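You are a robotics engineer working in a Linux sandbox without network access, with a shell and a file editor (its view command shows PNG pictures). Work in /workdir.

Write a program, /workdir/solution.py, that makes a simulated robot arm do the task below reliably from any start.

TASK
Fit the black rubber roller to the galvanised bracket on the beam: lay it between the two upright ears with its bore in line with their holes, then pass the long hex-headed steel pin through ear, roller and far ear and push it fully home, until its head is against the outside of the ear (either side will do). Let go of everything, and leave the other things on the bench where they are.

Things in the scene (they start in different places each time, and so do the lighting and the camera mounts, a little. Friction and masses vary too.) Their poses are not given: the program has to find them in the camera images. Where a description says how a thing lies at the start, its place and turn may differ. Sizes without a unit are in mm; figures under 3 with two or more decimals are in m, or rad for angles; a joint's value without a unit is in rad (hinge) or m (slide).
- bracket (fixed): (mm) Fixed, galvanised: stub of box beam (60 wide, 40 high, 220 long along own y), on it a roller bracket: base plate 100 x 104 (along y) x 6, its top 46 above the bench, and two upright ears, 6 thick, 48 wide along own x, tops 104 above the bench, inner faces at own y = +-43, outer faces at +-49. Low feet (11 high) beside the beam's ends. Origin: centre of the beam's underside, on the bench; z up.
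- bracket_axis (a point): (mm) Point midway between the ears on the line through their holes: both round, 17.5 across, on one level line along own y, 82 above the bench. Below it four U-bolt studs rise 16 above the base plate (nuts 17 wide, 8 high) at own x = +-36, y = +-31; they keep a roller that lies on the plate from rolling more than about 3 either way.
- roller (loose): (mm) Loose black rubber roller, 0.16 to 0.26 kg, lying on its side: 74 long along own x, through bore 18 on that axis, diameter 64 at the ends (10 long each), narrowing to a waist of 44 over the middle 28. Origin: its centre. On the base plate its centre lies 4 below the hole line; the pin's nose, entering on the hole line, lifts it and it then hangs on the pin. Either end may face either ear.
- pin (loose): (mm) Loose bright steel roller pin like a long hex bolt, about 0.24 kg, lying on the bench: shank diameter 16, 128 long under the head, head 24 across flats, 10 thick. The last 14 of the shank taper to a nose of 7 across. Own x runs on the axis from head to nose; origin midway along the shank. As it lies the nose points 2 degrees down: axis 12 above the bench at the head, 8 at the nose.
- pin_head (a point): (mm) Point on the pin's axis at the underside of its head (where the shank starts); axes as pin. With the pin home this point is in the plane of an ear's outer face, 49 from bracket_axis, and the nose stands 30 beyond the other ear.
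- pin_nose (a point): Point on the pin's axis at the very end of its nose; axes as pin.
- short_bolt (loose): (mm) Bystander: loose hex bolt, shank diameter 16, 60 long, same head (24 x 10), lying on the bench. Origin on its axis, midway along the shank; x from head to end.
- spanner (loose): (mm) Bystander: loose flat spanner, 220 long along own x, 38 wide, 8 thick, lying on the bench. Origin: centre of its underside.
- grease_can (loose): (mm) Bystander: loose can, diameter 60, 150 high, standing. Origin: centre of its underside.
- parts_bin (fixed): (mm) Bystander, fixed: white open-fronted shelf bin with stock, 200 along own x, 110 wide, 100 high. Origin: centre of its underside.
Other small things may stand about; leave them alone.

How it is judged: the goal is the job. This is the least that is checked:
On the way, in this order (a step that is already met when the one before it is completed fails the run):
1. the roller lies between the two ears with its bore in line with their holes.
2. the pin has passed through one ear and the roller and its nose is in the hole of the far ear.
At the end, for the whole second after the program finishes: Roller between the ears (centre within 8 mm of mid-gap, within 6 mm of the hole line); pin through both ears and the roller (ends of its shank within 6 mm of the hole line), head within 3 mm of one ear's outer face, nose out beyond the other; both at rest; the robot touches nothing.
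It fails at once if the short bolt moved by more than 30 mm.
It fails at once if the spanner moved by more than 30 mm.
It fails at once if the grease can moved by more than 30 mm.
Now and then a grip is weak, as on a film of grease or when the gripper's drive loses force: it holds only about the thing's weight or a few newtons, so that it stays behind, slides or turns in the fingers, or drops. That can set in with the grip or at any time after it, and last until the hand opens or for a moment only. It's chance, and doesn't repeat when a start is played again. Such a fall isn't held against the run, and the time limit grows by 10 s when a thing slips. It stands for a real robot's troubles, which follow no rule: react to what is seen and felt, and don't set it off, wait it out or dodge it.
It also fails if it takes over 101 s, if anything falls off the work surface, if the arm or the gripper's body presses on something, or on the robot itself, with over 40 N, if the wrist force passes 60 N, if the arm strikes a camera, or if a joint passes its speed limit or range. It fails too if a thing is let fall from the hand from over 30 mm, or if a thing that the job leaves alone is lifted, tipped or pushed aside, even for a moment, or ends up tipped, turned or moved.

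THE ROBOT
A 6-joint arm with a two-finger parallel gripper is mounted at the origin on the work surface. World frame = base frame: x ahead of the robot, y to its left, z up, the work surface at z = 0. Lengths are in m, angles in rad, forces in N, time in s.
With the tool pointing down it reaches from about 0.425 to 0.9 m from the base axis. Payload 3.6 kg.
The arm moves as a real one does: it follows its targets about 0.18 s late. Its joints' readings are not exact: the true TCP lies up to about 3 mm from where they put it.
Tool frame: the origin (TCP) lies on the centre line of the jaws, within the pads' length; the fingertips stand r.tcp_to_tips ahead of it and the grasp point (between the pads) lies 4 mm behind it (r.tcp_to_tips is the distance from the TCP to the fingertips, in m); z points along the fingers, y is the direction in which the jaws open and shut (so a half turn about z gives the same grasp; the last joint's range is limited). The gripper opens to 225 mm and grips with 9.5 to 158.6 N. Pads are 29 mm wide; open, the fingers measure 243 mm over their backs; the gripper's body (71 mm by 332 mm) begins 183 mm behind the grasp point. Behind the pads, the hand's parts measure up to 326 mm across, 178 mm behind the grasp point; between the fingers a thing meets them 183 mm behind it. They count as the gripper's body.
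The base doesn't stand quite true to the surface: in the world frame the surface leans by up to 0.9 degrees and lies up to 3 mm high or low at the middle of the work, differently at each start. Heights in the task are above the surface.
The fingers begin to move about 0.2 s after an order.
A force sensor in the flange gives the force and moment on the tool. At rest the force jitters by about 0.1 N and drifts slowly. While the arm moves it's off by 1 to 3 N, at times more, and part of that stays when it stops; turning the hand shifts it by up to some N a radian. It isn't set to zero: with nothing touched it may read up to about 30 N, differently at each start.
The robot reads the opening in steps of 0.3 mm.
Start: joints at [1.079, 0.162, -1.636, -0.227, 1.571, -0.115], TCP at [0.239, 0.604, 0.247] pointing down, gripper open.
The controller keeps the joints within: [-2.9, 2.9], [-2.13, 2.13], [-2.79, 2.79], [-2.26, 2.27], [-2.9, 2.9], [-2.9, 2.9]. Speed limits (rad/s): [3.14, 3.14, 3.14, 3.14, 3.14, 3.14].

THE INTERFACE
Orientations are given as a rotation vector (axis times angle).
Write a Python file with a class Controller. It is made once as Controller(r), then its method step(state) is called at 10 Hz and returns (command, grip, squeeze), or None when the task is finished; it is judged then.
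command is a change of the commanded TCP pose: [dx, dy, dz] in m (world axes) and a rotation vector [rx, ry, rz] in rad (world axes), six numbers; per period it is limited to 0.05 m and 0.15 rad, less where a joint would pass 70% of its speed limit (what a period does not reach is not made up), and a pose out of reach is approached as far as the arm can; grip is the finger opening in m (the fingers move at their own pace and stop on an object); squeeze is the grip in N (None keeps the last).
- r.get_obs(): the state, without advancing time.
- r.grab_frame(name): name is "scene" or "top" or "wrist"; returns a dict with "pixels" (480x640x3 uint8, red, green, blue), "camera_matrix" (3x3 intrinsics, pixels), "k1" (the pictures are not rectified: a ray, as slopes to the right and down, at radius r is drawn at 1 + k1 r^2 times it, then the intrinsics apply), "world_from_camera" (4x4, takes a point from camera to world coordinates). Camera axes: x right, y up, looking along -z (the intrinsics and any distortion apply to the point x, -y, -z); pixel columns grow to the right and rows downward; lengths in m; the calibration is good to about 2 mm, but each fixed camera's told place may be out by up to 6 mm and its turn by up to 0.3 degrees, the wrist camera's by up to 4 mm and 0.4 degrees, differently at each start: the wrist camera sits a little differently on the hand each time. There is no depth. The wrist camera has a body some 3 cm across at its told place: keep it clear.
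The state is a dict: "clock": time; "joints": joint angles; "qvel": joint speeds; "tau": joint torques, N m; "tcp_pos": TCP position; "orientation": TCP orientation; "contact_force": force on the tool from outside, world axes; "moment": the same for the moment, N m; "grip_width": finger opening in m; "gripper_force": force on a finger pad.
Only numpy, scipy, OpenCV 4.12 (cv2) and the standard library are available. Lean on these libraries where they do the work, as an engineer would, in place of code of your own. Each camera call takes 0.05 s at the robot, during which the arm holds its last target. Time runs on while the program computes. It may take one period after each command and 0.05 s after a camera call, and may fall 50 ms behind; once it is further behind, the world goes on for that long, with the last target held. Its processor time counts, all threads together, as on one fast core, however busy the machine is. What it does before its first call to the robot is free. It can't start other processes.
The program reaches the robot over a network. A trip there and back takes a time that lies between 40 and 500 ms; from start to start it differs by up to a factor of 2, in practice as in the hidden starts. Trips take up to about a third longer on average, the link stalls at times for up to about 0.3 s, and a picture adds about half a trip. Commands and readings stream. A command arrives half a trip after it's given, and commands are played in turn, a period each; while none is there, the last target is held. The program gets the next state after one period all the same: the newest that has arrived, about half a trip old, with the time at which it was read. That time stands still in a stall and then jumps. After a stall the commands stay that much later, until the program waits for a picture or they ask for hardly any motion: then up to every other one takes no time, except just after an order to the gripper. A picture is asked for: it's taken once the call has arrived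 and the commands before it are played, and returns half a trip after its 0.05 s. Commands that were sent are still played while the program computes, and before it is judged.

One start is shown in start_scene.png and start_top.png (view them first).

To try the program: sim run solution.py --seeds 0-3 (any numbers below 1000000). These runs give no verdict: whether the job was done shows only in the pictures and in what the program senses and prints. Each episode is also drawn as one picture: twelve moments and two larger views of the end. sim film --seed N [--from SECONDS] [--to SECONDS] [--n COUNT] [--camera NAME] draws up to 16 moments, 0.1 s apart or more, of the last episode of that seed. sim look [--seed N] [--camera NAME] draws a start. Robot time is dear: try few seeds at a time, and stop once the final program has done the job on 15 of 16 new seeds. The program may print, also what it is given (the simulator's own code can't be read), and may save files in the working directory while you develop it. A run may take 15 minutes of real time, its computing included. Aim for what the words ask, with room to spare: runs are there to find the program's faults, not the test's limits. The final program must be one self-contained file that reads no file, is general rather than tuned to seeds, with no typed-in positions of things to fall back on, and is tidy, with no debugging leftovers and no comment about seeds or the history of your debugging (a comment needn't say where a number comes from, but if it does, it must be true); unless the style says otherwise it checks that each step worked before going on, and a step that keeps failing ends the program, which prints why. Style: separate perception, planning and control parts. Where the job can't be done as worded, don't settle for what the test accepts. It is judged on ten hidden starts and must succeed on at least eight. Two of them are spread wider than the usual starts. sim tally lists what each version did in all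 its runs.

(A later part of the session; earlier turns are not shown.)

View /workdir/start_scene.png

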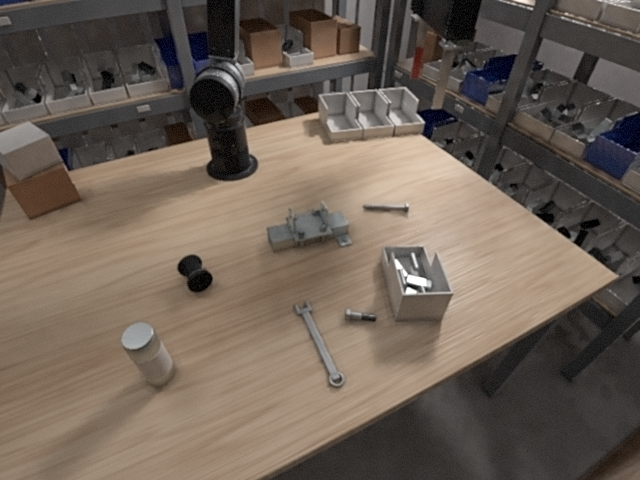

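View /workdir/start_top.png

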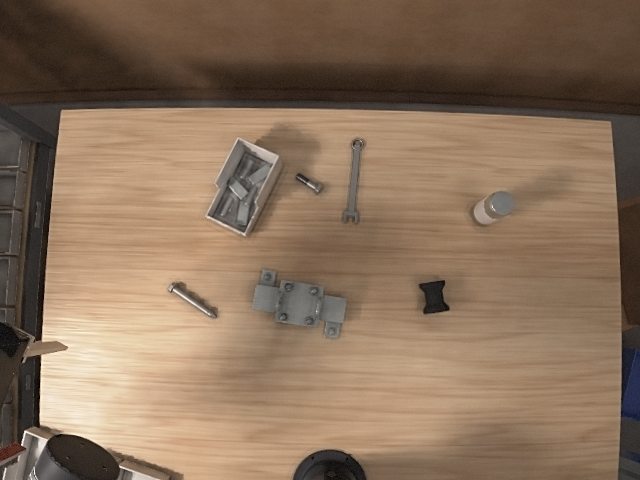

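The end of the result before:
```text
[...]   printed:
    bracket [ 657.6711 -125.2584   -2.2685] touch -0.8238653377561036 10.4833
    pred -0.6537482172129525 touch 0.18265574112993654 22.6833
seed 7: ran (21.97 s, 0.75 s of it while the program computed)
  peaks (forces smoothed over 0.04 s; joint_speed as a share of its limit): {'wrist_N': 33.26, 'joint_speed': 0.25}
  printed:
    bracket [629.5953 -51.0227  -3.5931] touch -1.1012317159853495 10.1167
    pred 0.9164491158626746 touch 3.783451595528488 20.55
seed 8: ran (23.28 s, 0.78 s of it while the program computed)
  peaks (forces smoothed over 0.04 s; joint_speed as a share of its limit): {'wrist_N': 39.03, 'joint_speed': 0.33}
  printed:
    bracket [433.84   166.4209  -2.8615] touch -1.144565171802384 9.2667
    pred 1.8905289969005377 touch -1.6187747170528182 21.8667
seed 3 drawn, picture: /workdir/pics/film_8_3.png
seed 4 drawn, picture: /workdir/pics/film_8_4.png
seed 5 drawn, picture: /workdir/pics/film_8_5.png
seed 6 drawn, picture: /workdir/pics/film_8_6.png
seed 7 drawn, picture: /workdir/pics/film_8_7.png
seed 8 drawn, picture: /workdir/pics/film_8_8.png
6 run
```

```bash
cd /workdir; ls data; cat > t4.py <<'E'
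from dev import *
import glob,time
def bench_plane(views, centre):
    g=np.arange(-0.2,0.2,0.0025); x,y=np.meshgrid(g,g)
    def tex(v):
        l=np.log(v.rgb[...,2]+10); px=np.linalg.norm(v.world_from_camera[:3,3][2]-centre[2])/v.K[0,0]
        t=cv2.GaussianBlur(l,(0,0),np.sqrt(max((0.0013/px)**2-1.0,.1)))-cv2.GaussianBlur(l,(0,0),0.004/px)
        ok=((grey_map(v)<0.2)&(v.hidden==0)&(v.rgb[...,0]<1.55*v.rgb[...,1])&(black_map(v)<.5)).astype(np.uint8)
        ok=cv2.erode(ok,np.ones((25,25),np.uint8),borderValue=0)
        return t,ok
    T=[tex(v) for v in views]
    P=np.dstack([x+centre[0],y+centre[1],x*0+centre[2]])
    ok=np.all([v.sample(t[1],v.project(P))>0 for v,t in zip(views,T)],0)
    x,y=x[ok],y[ok]; 
    from scipy.ndimage import map_coordinates as mc
    def res(q):
        P=np.c_[x+centre[0],y+centre[1],centre[2]+q[0]*1e-3+(q[1]*x+q[2]*y)*1e-2]
        Q=P+np.c_[q[3]-q[5]*y*1,q[4]+q[5]*x*1,0*x]*1e-3
        a=mc(T[0][0],views[0].project(P).T[::-1],order=1,output=float); b=mc(T[1][0],views[1].project(Q).T[::-1],order=1,output=float)
        return np.r_[np.arctan((a-b)/.01),q*[.1,1,1,.5,.5,.3]]
    r=least_squares(res,np.zeros(6),method='lm',xtol=1e-3,ftol=1e-4)
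    return centre[2]*1e3+r.x[0],r.x[1:].round(2),len(x),np.std(r.fun).round(2),r.nfev
if __name__=='__main__':
  ims=[]
  for n in sorted(glob.glob('data/p3_*')):
    D={l[0]:l[1:] for l in pickle.load(open(n,'rb'))}
    E=wrist_mount_error([D['open']]); print(n,show(E),show(wrist_mount_error([D['pin_hi']])),show(wrist_mount_error([D['pin_lo']])))
    V={}
    for k in('bracket','low','pin_hi','pin_mid','pin_lo'):
        V[k]=View(D[k][0],E); V[k].hide(hand_model(D[k][2]),D[k][1])
    c=D['touch_p'][0][:3,3]; cb=D['touch_b'][0][:3,3]; t0=time.time()
    print('  pin touch %.2f'%(c[2]*1e3-8),bench_plane([V['pin_hi'],V['pin_lo']],np.r_[c[:2],0]),time.time()-t0)
    print('  brk touch %.2f'%(cb[2]*1e3-54),bench_plane([V['bracket'],V['low']],np.r_[cb[:2],0]))
    for k in('pin_hi','pin_lo'):
        im=V[k].rgb[60:340,260:380]; im=cv2.resize(im,None,fx=2.6,fy=2.6,interpolation=cv2.INTER_CUBIC)
        ims.append((im[...,::-1]*1.2).clip(0,255).astype(np.uint8))
  tile(ims[::2]+ims[1::2],6)
E
python3 t4.py
```

View /workdir/m.png

```text
p2.pkl
p3_2.pkl
p3_3.pkl
p3_4.pkl
p3_5.pkl
p3_6.pkl
p3_7.pkl
probe.pkl
data/p3_2.pkl [-1.19  0.49 -6.96  0.08 -0.11 -0.46] [-1.64  0.14 -2.58  0.04 -0.05 -0.14] [-1.66 -0.18 -3.02  0.09 -0.06 -0.12]
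  pin touch -4.14 (np.float64(-9.802876287136625), array([ 0.69, -0.13,  0.26, -0.11,  0.11]), 11428, np.float64(0.48), 51) 0.5518059730529785
  brk touch -5.12 (np.float64(-10.283230176686013), array([ 0.77,  0.67, -0.1 ,  0.18,  0.12]), 9170, np.float64(0.35), 48)
data/p3_3.pkl [ 0.35 -3.04 -1.43  0.11  0.49  0.15] [-2.25 -3.68 -0.53  0.07  0.07 -0.04] [-2.43 -3.52 -0.84  0.05  0.04  0.05]
  pin touch -7.16 (np.float64(-4.920190192602749), array([-3.13,  0.96, -0.18, -0.62, -1.58]), 11311, np.float64(0.44), 41) 0.4426991939544678
  brk touch -2.73 (np.float64(-5.759076139458863), array([-0.43,  2.1 ,  0.93, -0.52,  0.14]), 9433, np.float64(0.35), 37)
data/p3_4.pkl [-2.45  0.65 -4.88  0.07  0.01 -0.25] [-2.27  0.83 -3.19  0.06  0.06 -0.3 ] [-2.26  0.68 -3.84  0.07  0.05 -0.26]
  pin touch 0.18 (np.float64(-2.492488845324798), array([-1.43,  0.23,  0.37,  0.02,  0.02]), 8915, np.float64(0.45), 16) 0.1533663272857666
  brk touch -0.82 (np.float64(-2.9933827695386985), array([-0.62,  0.82, -0.53,  0.14,  0.33]), 9291, np.float64(0.43), 32)
data/p3_5.pkl [-1.13 -1.83 -0.91  0.13  0.05 -0.46] [-1.45 -1.99  1.63  0.07  0.09 -0.22] [-1.45 -1.42  0.76  0.04  0.03 -0.16]
  pin touch 1.02 (np.float64(-3.096101664474458), array([-0.72, -1.16,  0.15, -0.08, -0.21]), 7648, np.float64(0.51), 25) 0.19327545166015625
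  brk touch 1.21 (np.float64(-1.8042484034308586), array([-0.8 , -0.5 ,  0.31, -0.49,  0.08]), 9147, np.float64(0.3), 32)
data/p3_6.pkl [-0.75  0.21 -4.41  0.14  0.02 -0.26] [ 0.07  0.16 -1.72  0.12  0.18 -0.2 ] [-0.11  0.2  -1.95  0.13  0.12 -0.14]
  pin touch 3.78 (np.float64(0.6608372033097136), array([ 0.16,  0.57,  0.41, -0.28,  0.35]), 11636, np.float64(0.5), 18) 0.2078685760498047
  brk touch -1.10 (np.float64(-4.560959078619301), array([ 0.16,  1.14, -0.32,  0.27,  0.03]), 8813, np.float64(0.37), 34)
data/p3_7.pkl [-0.31  0.94 -3.13  0.03  0.11  0.15] [ 1.03  0.83 -1.78  0.09  0.32 -0.12] [ 0.91  0.88 -1.69  0.05  0.29 -0.07]
  pin touch -1.62 (np.float64(-4.288364000183085), array([-0.72, -0.22, -0.21,  0.6 , -0.02]), 11171, np.float64(0.43), 34) 0.37415289878845215
  brk touch -1.14 (np.float64(-3.070943448257941), array([-0.95, -0.24,  0.38, -0.26,  0.14]), 8141, np.float64(0.43), 20)
```

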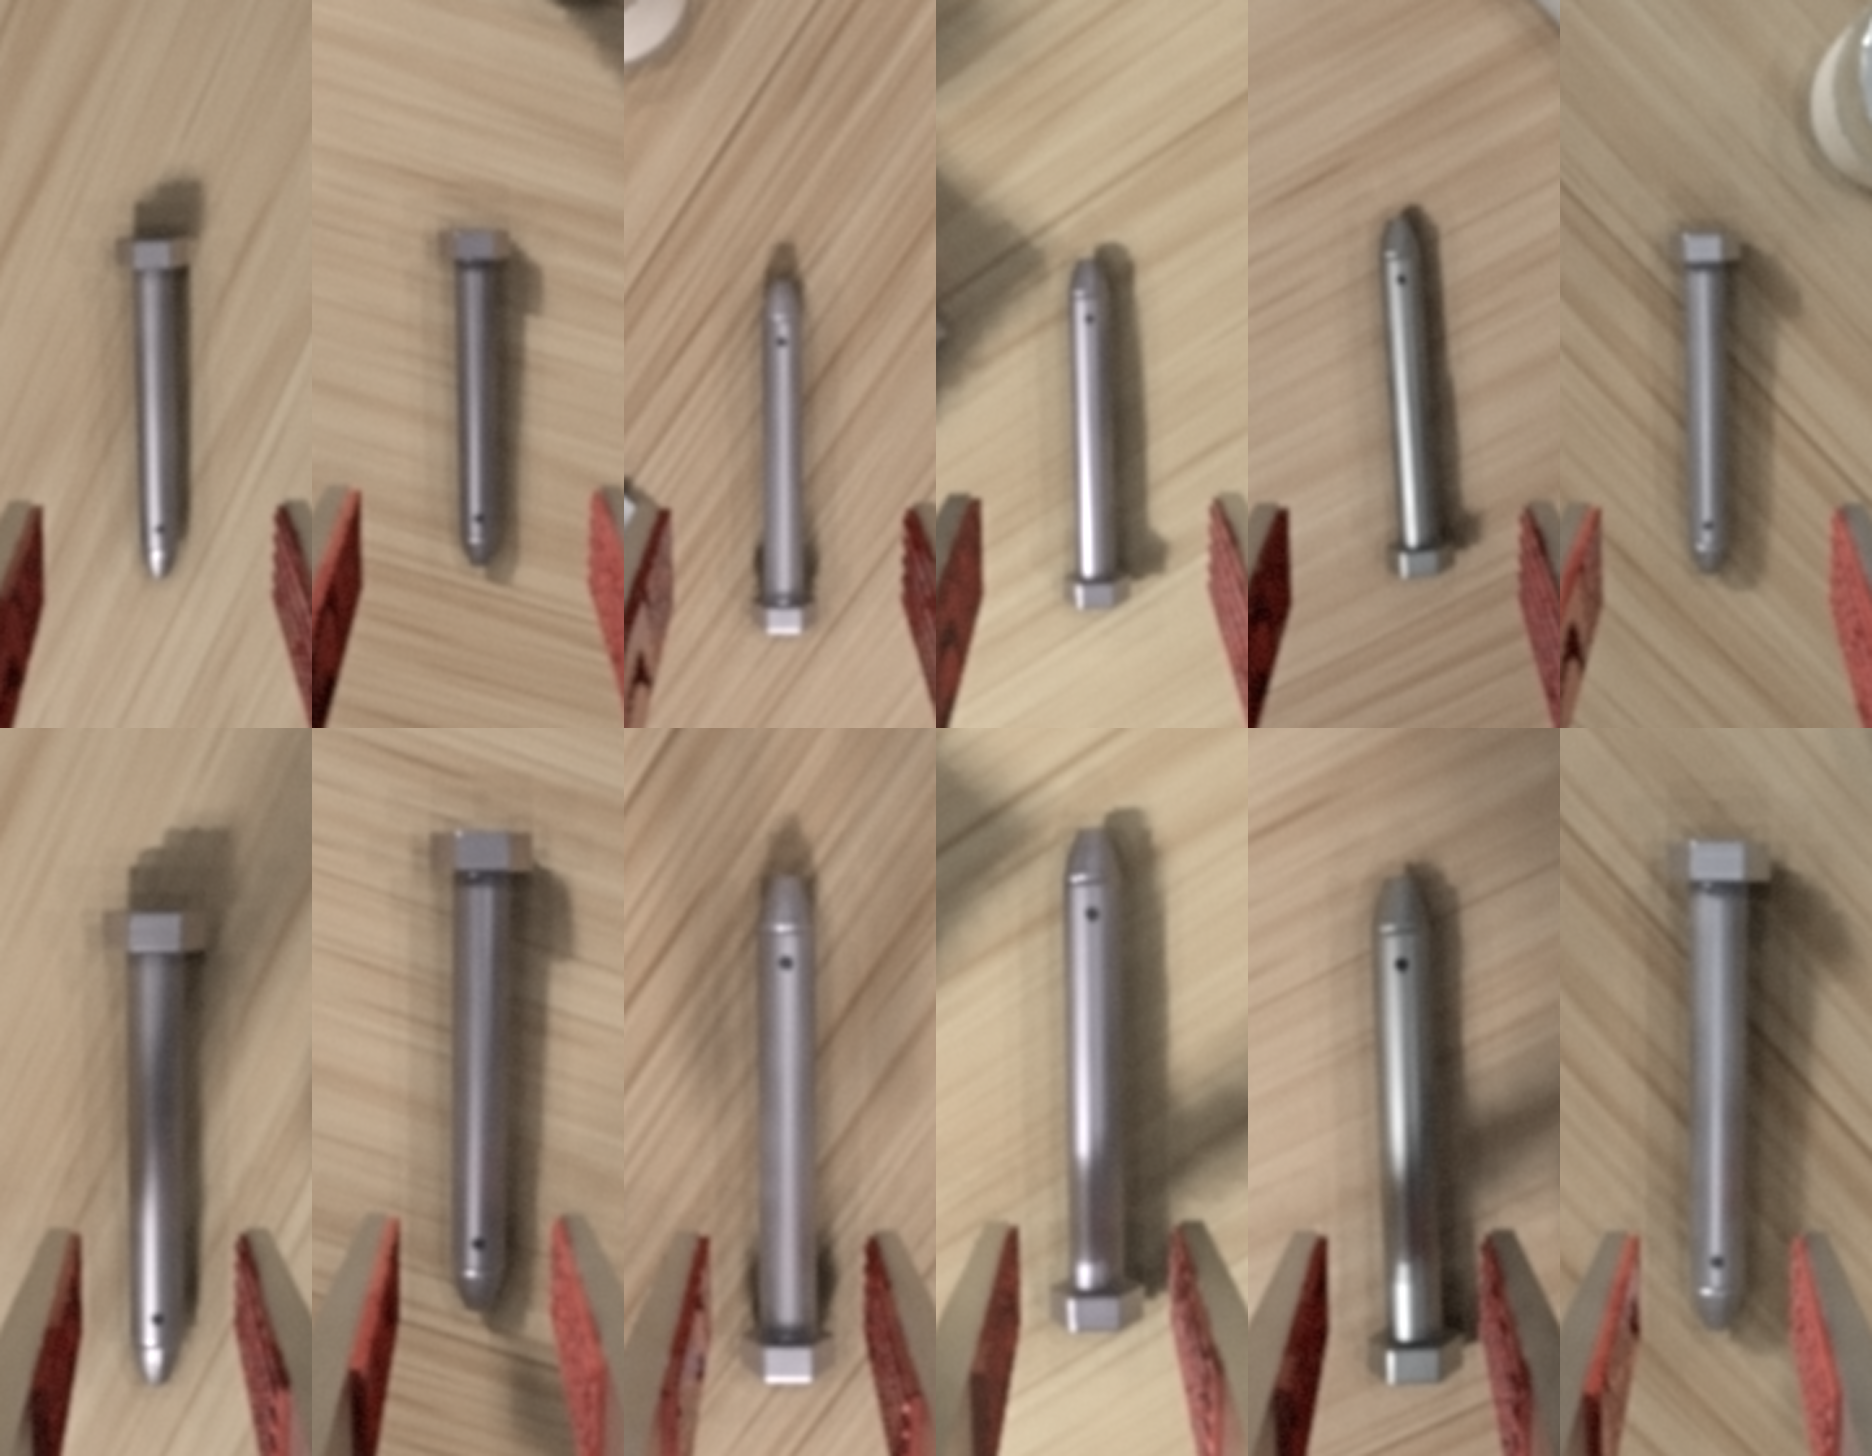

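```bash
cd /workdir; python3 - <<'E'
s=open('src/a_head.py').read()
s=s.replace("from scipy.optimize","from scipy.ndimage import map_coordinates\nfrom scipy.optimize")
s=s.replace("(8, -93.5)","(7.2, -94.3)")
open('src/a_head.py','w').write(s)
s=open('src/b_perc.py').read()
s+='''def bench_surface(views, guess):
    """The bench near a point, by matching the wood's grain between a high and a low wrist view.

    Returns a frame on the surface under that point, with z along its normal.
    """
    grid = np.arange(-0.2, 0.2, 4 * MM)
    x, y = (a.ravel() for a in np.meshgrid(grid, grid))
    plain = np.ones(len(x), bool)
    for view in views:
        wood = (grey_map(view) < 0.2) & (view.hidden == 0) & (black_map(view) < 0.5)
        wood = cv2.erode(wood.astype(np.uint8), np.ones((25, 25), np.uint8), borderValue=0)
        plain &= view.sample(wood, view.project(guess + np.c_[x, y, 0 * x])[None])[0] > 0
    x, y = x[plain], y[plain]

    def grain(view, size):
        pixel = (view.world_from_camera[2, 3] - guess[2]) / view.K[0, 0]
        image = np.log(view.rgb[..., 2] + 10)
        fine = np.sqrt(max((size / pixel) ** 2 - 1, 0.1))
        return cv2.GaussianBlur(image, (0, 0), fine) - cv2.GaussianBlur(image, (0, 0), 3 * size / pixel)

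    def mismatch(q, grains):
        """q: height, two slopes, and the arm's error between the views (two shifts and a turn)."""
        points = guess + np.c_[x, y, q[0] * MM + (q[1] * x + q[2] * y) / 100]
        slid = points + np.c_[q[3] - q[5] * y, q[4] + q[5] * x, 0 * x] * MM
        a, b = (map_coordinates(g, v.project(p).T[::-1], order=1, output=float)
                for g, v, p in zip(grains, views, (points, slid)))
        return np.r_[np.arctan((a - b) / 0.01), q * (0.1, 2, 2, 1, 1, 0.5)]

    q = np.zeros(6)
    for size in (2.5 * MM, 1.3 * MM):
        q = least_squares(mismatch, q, args=([grain(v, size) for v in views],), xtol=3e-3, ftol=1e-4, max_nfev=25).x
    bench_surface.dbg = q, len(x)
    return pose(guess + q[0] * MM * UP, (q[2] / 100, -q[1] / 100, 0))


'''
open('src/b_perc.py','w').write(s)
E
cat > t4.py <<'E'
from dev import *
import glob,time
ims=[]
for n in sorted(glob.glob('data/p3_*')):
    D={l[0]:l[1:] for l in pickle.load(open(n,'rb'))}
    E=wrist_mount_error([D['bracket'],D['pin_hi'],D['pin_lo']]); print(n,[show(wrist_mount_error([D[k]]))[:3] for k in('bracket','low','pin_hi','pin_mid','pin_lo')])
    V={}
    for k in('bracket','low','pin_hi','pin_mid','pin_lo'):
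        V[k]=View(D[k][0],E); V[k].hide(hand_model(D[k][2]),D[k][1])
    c=D['touch_p'][0][:3,3]; cb=D['touch_b'][0][:3,3]; t0=time.time()
    for z0 in(-.006,0,.006):
      t0=time.time(); S=bench_surface([V['pin_hi'],V['pin_lo']],np.r_[c[:2],c[2]-.008+z0])
      print('  pin err %.2f'%(S[2,3]*1e3-(c[2]*1e3-8)),bench_surface.dbg,time.time()-t0)
    S2=bench_surface([V['bracket'],V['low']],np.r_[cb[:2],0])
    B=search(BRACKET_PART,View(D['top'][0])).pose
    B=fit_outline(BRACKET,B,[V['bracket']],[.01,.01,.005,.004,.004,.1],(16,8,3,2,2)).pose
    print('  brk err stereo %.2f scale %.2f'%(S2[2,3]*1e3-(cb[2]*1e3-54),B[2,3]*1e3-(cb[2]*1e3-54)),'slopes stereo',-S2[:2,2]*100,'fit',-B[:2,2]*100,'dir',(c-cb)[:2]/np.linalg.norm((c-cb)[:2]),'touch',(c[2]-cb[2]+.046)/np.linalg.norm((c-cb)[:2])*100)
    for k in('pin_hi','pin_lo'):
        im=grey_map(V[k])[60:340,260:380]; im=cv2.resize(im,None,fx=2.6,fy=2.6,interpolation=cv2.INTER_CUBIC)
        ims.append((im[...,None].repeat(3,2)*255).clip(0,255).astype(np.uint8))
tile(ims[::2]+ims[1::2],6)
E
python3 t4.py
```

View /workdir/m.png

```text
data/p3_2.pkl [array([-1.92, -0.13, -2.43]), array([-1.8 , -0.13, -2.01]), array([-1.64, -0.04, -1.82]), array([-1.54, -0.03, -1.85]), array([-1.66, -0.38, -2.24])]
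  pin err -0.46 (array([ 5.5392,  1.421 ,  0.3033,  0.038 , -0.3477,  0.3475]), 4626) 0.20017647743225098
  pin err -0.30 (array([-0.3024,  1.5016,  0.3634,  0.0126, -0.3126,  0.5015]), 4539) 0.14697980880737305
  pin err -0.41 (array([-6.4085,  1.4528,  0.2537,  0.0278, -0.2605,  0.4503]), 4454) 0.13437342643737793
  brk err stereo -0.35 scale 0.41 slopes stereo [0.6429 0.3429] fit [0.4661 0.5209] dir [-0.0817  0.9967] touch 0.264544913346299
data/p3_3.pkl [array([-1.89, -4.2 , -0.81]), array([-1.13, -4.  ,  0.55]), array([-2.27, -3.86,  0.19]), array([-2.27, -3.82,  0.23]), array([-2.46, -3.72, -0.15])]
  pin err -0.55 (array([ 5.4546, -0.4252,  1.2841, -0.2929,  0.0553, -0.6741]), 4522) 0.11091804504394531
  pin err -0.42 (array([-0.4168, -0.5274,  1.1495, -0.3009,  0.0579, -0.7338]), 4450) 0.09185457229614258
  pin err -0.40 (array([-6.3994, -0.5175,  1.129 , -0.3089,  0.0654, -0.7739]), 4372) 0.12442564964294434
  brk err stereo -1.37 scale -0.75 slopes stereo [-0.1199  1.1519] fit [0.0971 0.2641] dir [-0.442 -0.897] touch -1.0524203941908485
data/p3_4.pkl [array([-1.75,  0.65, -2.73]), array([-1.82,  0.73, -2.45]), array([-2.27,  0.62, -2.42]), array([-2.47,  0.53, -2.55]), array([-2.25,  0.52, -3.21])]
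  pin err 0.30 (array([ 6.3002, -1.0956,  0.669 ,  0.1114,  0.2131,  0.5284]), 3548) 0.09208536148071289
  pin err 0.26 (array([ 0.2574, -1.0886,  0.608 ,  0.1157,  0.1523,  0.5113]), 3487) 0.07243537902832031
  pin err 0.35 (array([-5.6521, -1.0765,  0.6922,  0.1163,  0.1401,  0.4826]), 3423) 0.11079001426696777
  brk err stereo 0.19 scale 0.69 slopes stereo [-0.6033  0.8426] fit [-0.5965 -0.0991] dir [-0.7159 -0.6982] touch 0.5791995231958401
data/p3_5.pkl [array([-1.06, -2.29,  1.97]), array([-1.13, -2.13,  2.6 ]), array([-1.45, -2.17,  2.4 ]), array([-1.33, -2.11,  2.5 ]), array([-1.46, -1.6 ,  1.51])]
  pin err -1.33 (array([ 4.6659, -0.2186,  0.0056,  0.2375,  0.1021,  0.03  ]), 3006) 0.0880424976348877
  pin err -1.42 (array([-1.4177, -0.256 , -0.0323,  0.2528,  0.0862, -0.0271]), 2961) 0.09885311126708984
  pin err -1.31 (array([-7.309 , -0.2279,  0.0532,  0.2436,  0.0602,  0.0392]), 2903) 0.12945103645324707
  brk err stereo 0.10 scale -0.39 slopes stereo [-0.6911 -0.1989] fit [-0.7382 -0.7854] dir [-0.2547  0.967 ] touch -0.056754979536666174
data/p3_6.pkl [array([ 0.84,  0.37, -0.28]), array([ 0.27,  0.45, -0.05]), array([ 0.07, -0.02, -0.97]), array([ 0.12, -0.07, -1.19]), array([-0.11,  0.02, -1.2 ])]
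  pin err -0.17 (array([ 5.8284,  0.2225,  1.0333,  0.3287, -1.093 , -0.0383]), 4566) 0.13202786445617676
  pin err -0.15 (array([-0.1485,  0.1742,  1.0483,  0.3338, -1.1442, -0.0348]), 4488) 0.10262632369995117
  pin err -0.02 (array([-6.0162,  0.0974,  1.0647,  0.3417, -1.3016,  0.0333]), 4415) 0.12140989303588867
  brk err stereo 0.95 scale 1.09 slopes stereo [-0.148   0.5797] fit [0.1886 0.6136] dir [-0.3648  0.9311] touch 0.9167763338728813
data/p3_7.pkl [array([ 0.08,  1.6 , -5.29]), array([ 0.78,  0.51, -1.14]), array([ 1.03,  0.65, -1.  ]), array([ 0.98,  0.68, -1.07]), array([ 0.91,  0.7 , -0.91])]
  pin err -1.93 (array([ 4.0651, -0.4161,  0.0412, -0.0567,  0.4728,  0.025 ]), 4473) 0.1107034683227539
  pin err -1.80 (array([-1.7982, -0.2824, -0.0189, -0.0749,  0.4368, -0.0882]), 4383) 0.1209416389465332
  pin err -1.87 (array([-7.8676, -0.3147,  0.0282, -0.0733,  0.4166, -0.0845]), 4294) 0.16619420051574707
  brk err stereo -2.04 scale -1.00 slopes stereo [-0.0751 -0.0516] fit [ 0.0715 -0.4572] dir [ 0.1626 -0.9867] touch -0.07801376759917575
```

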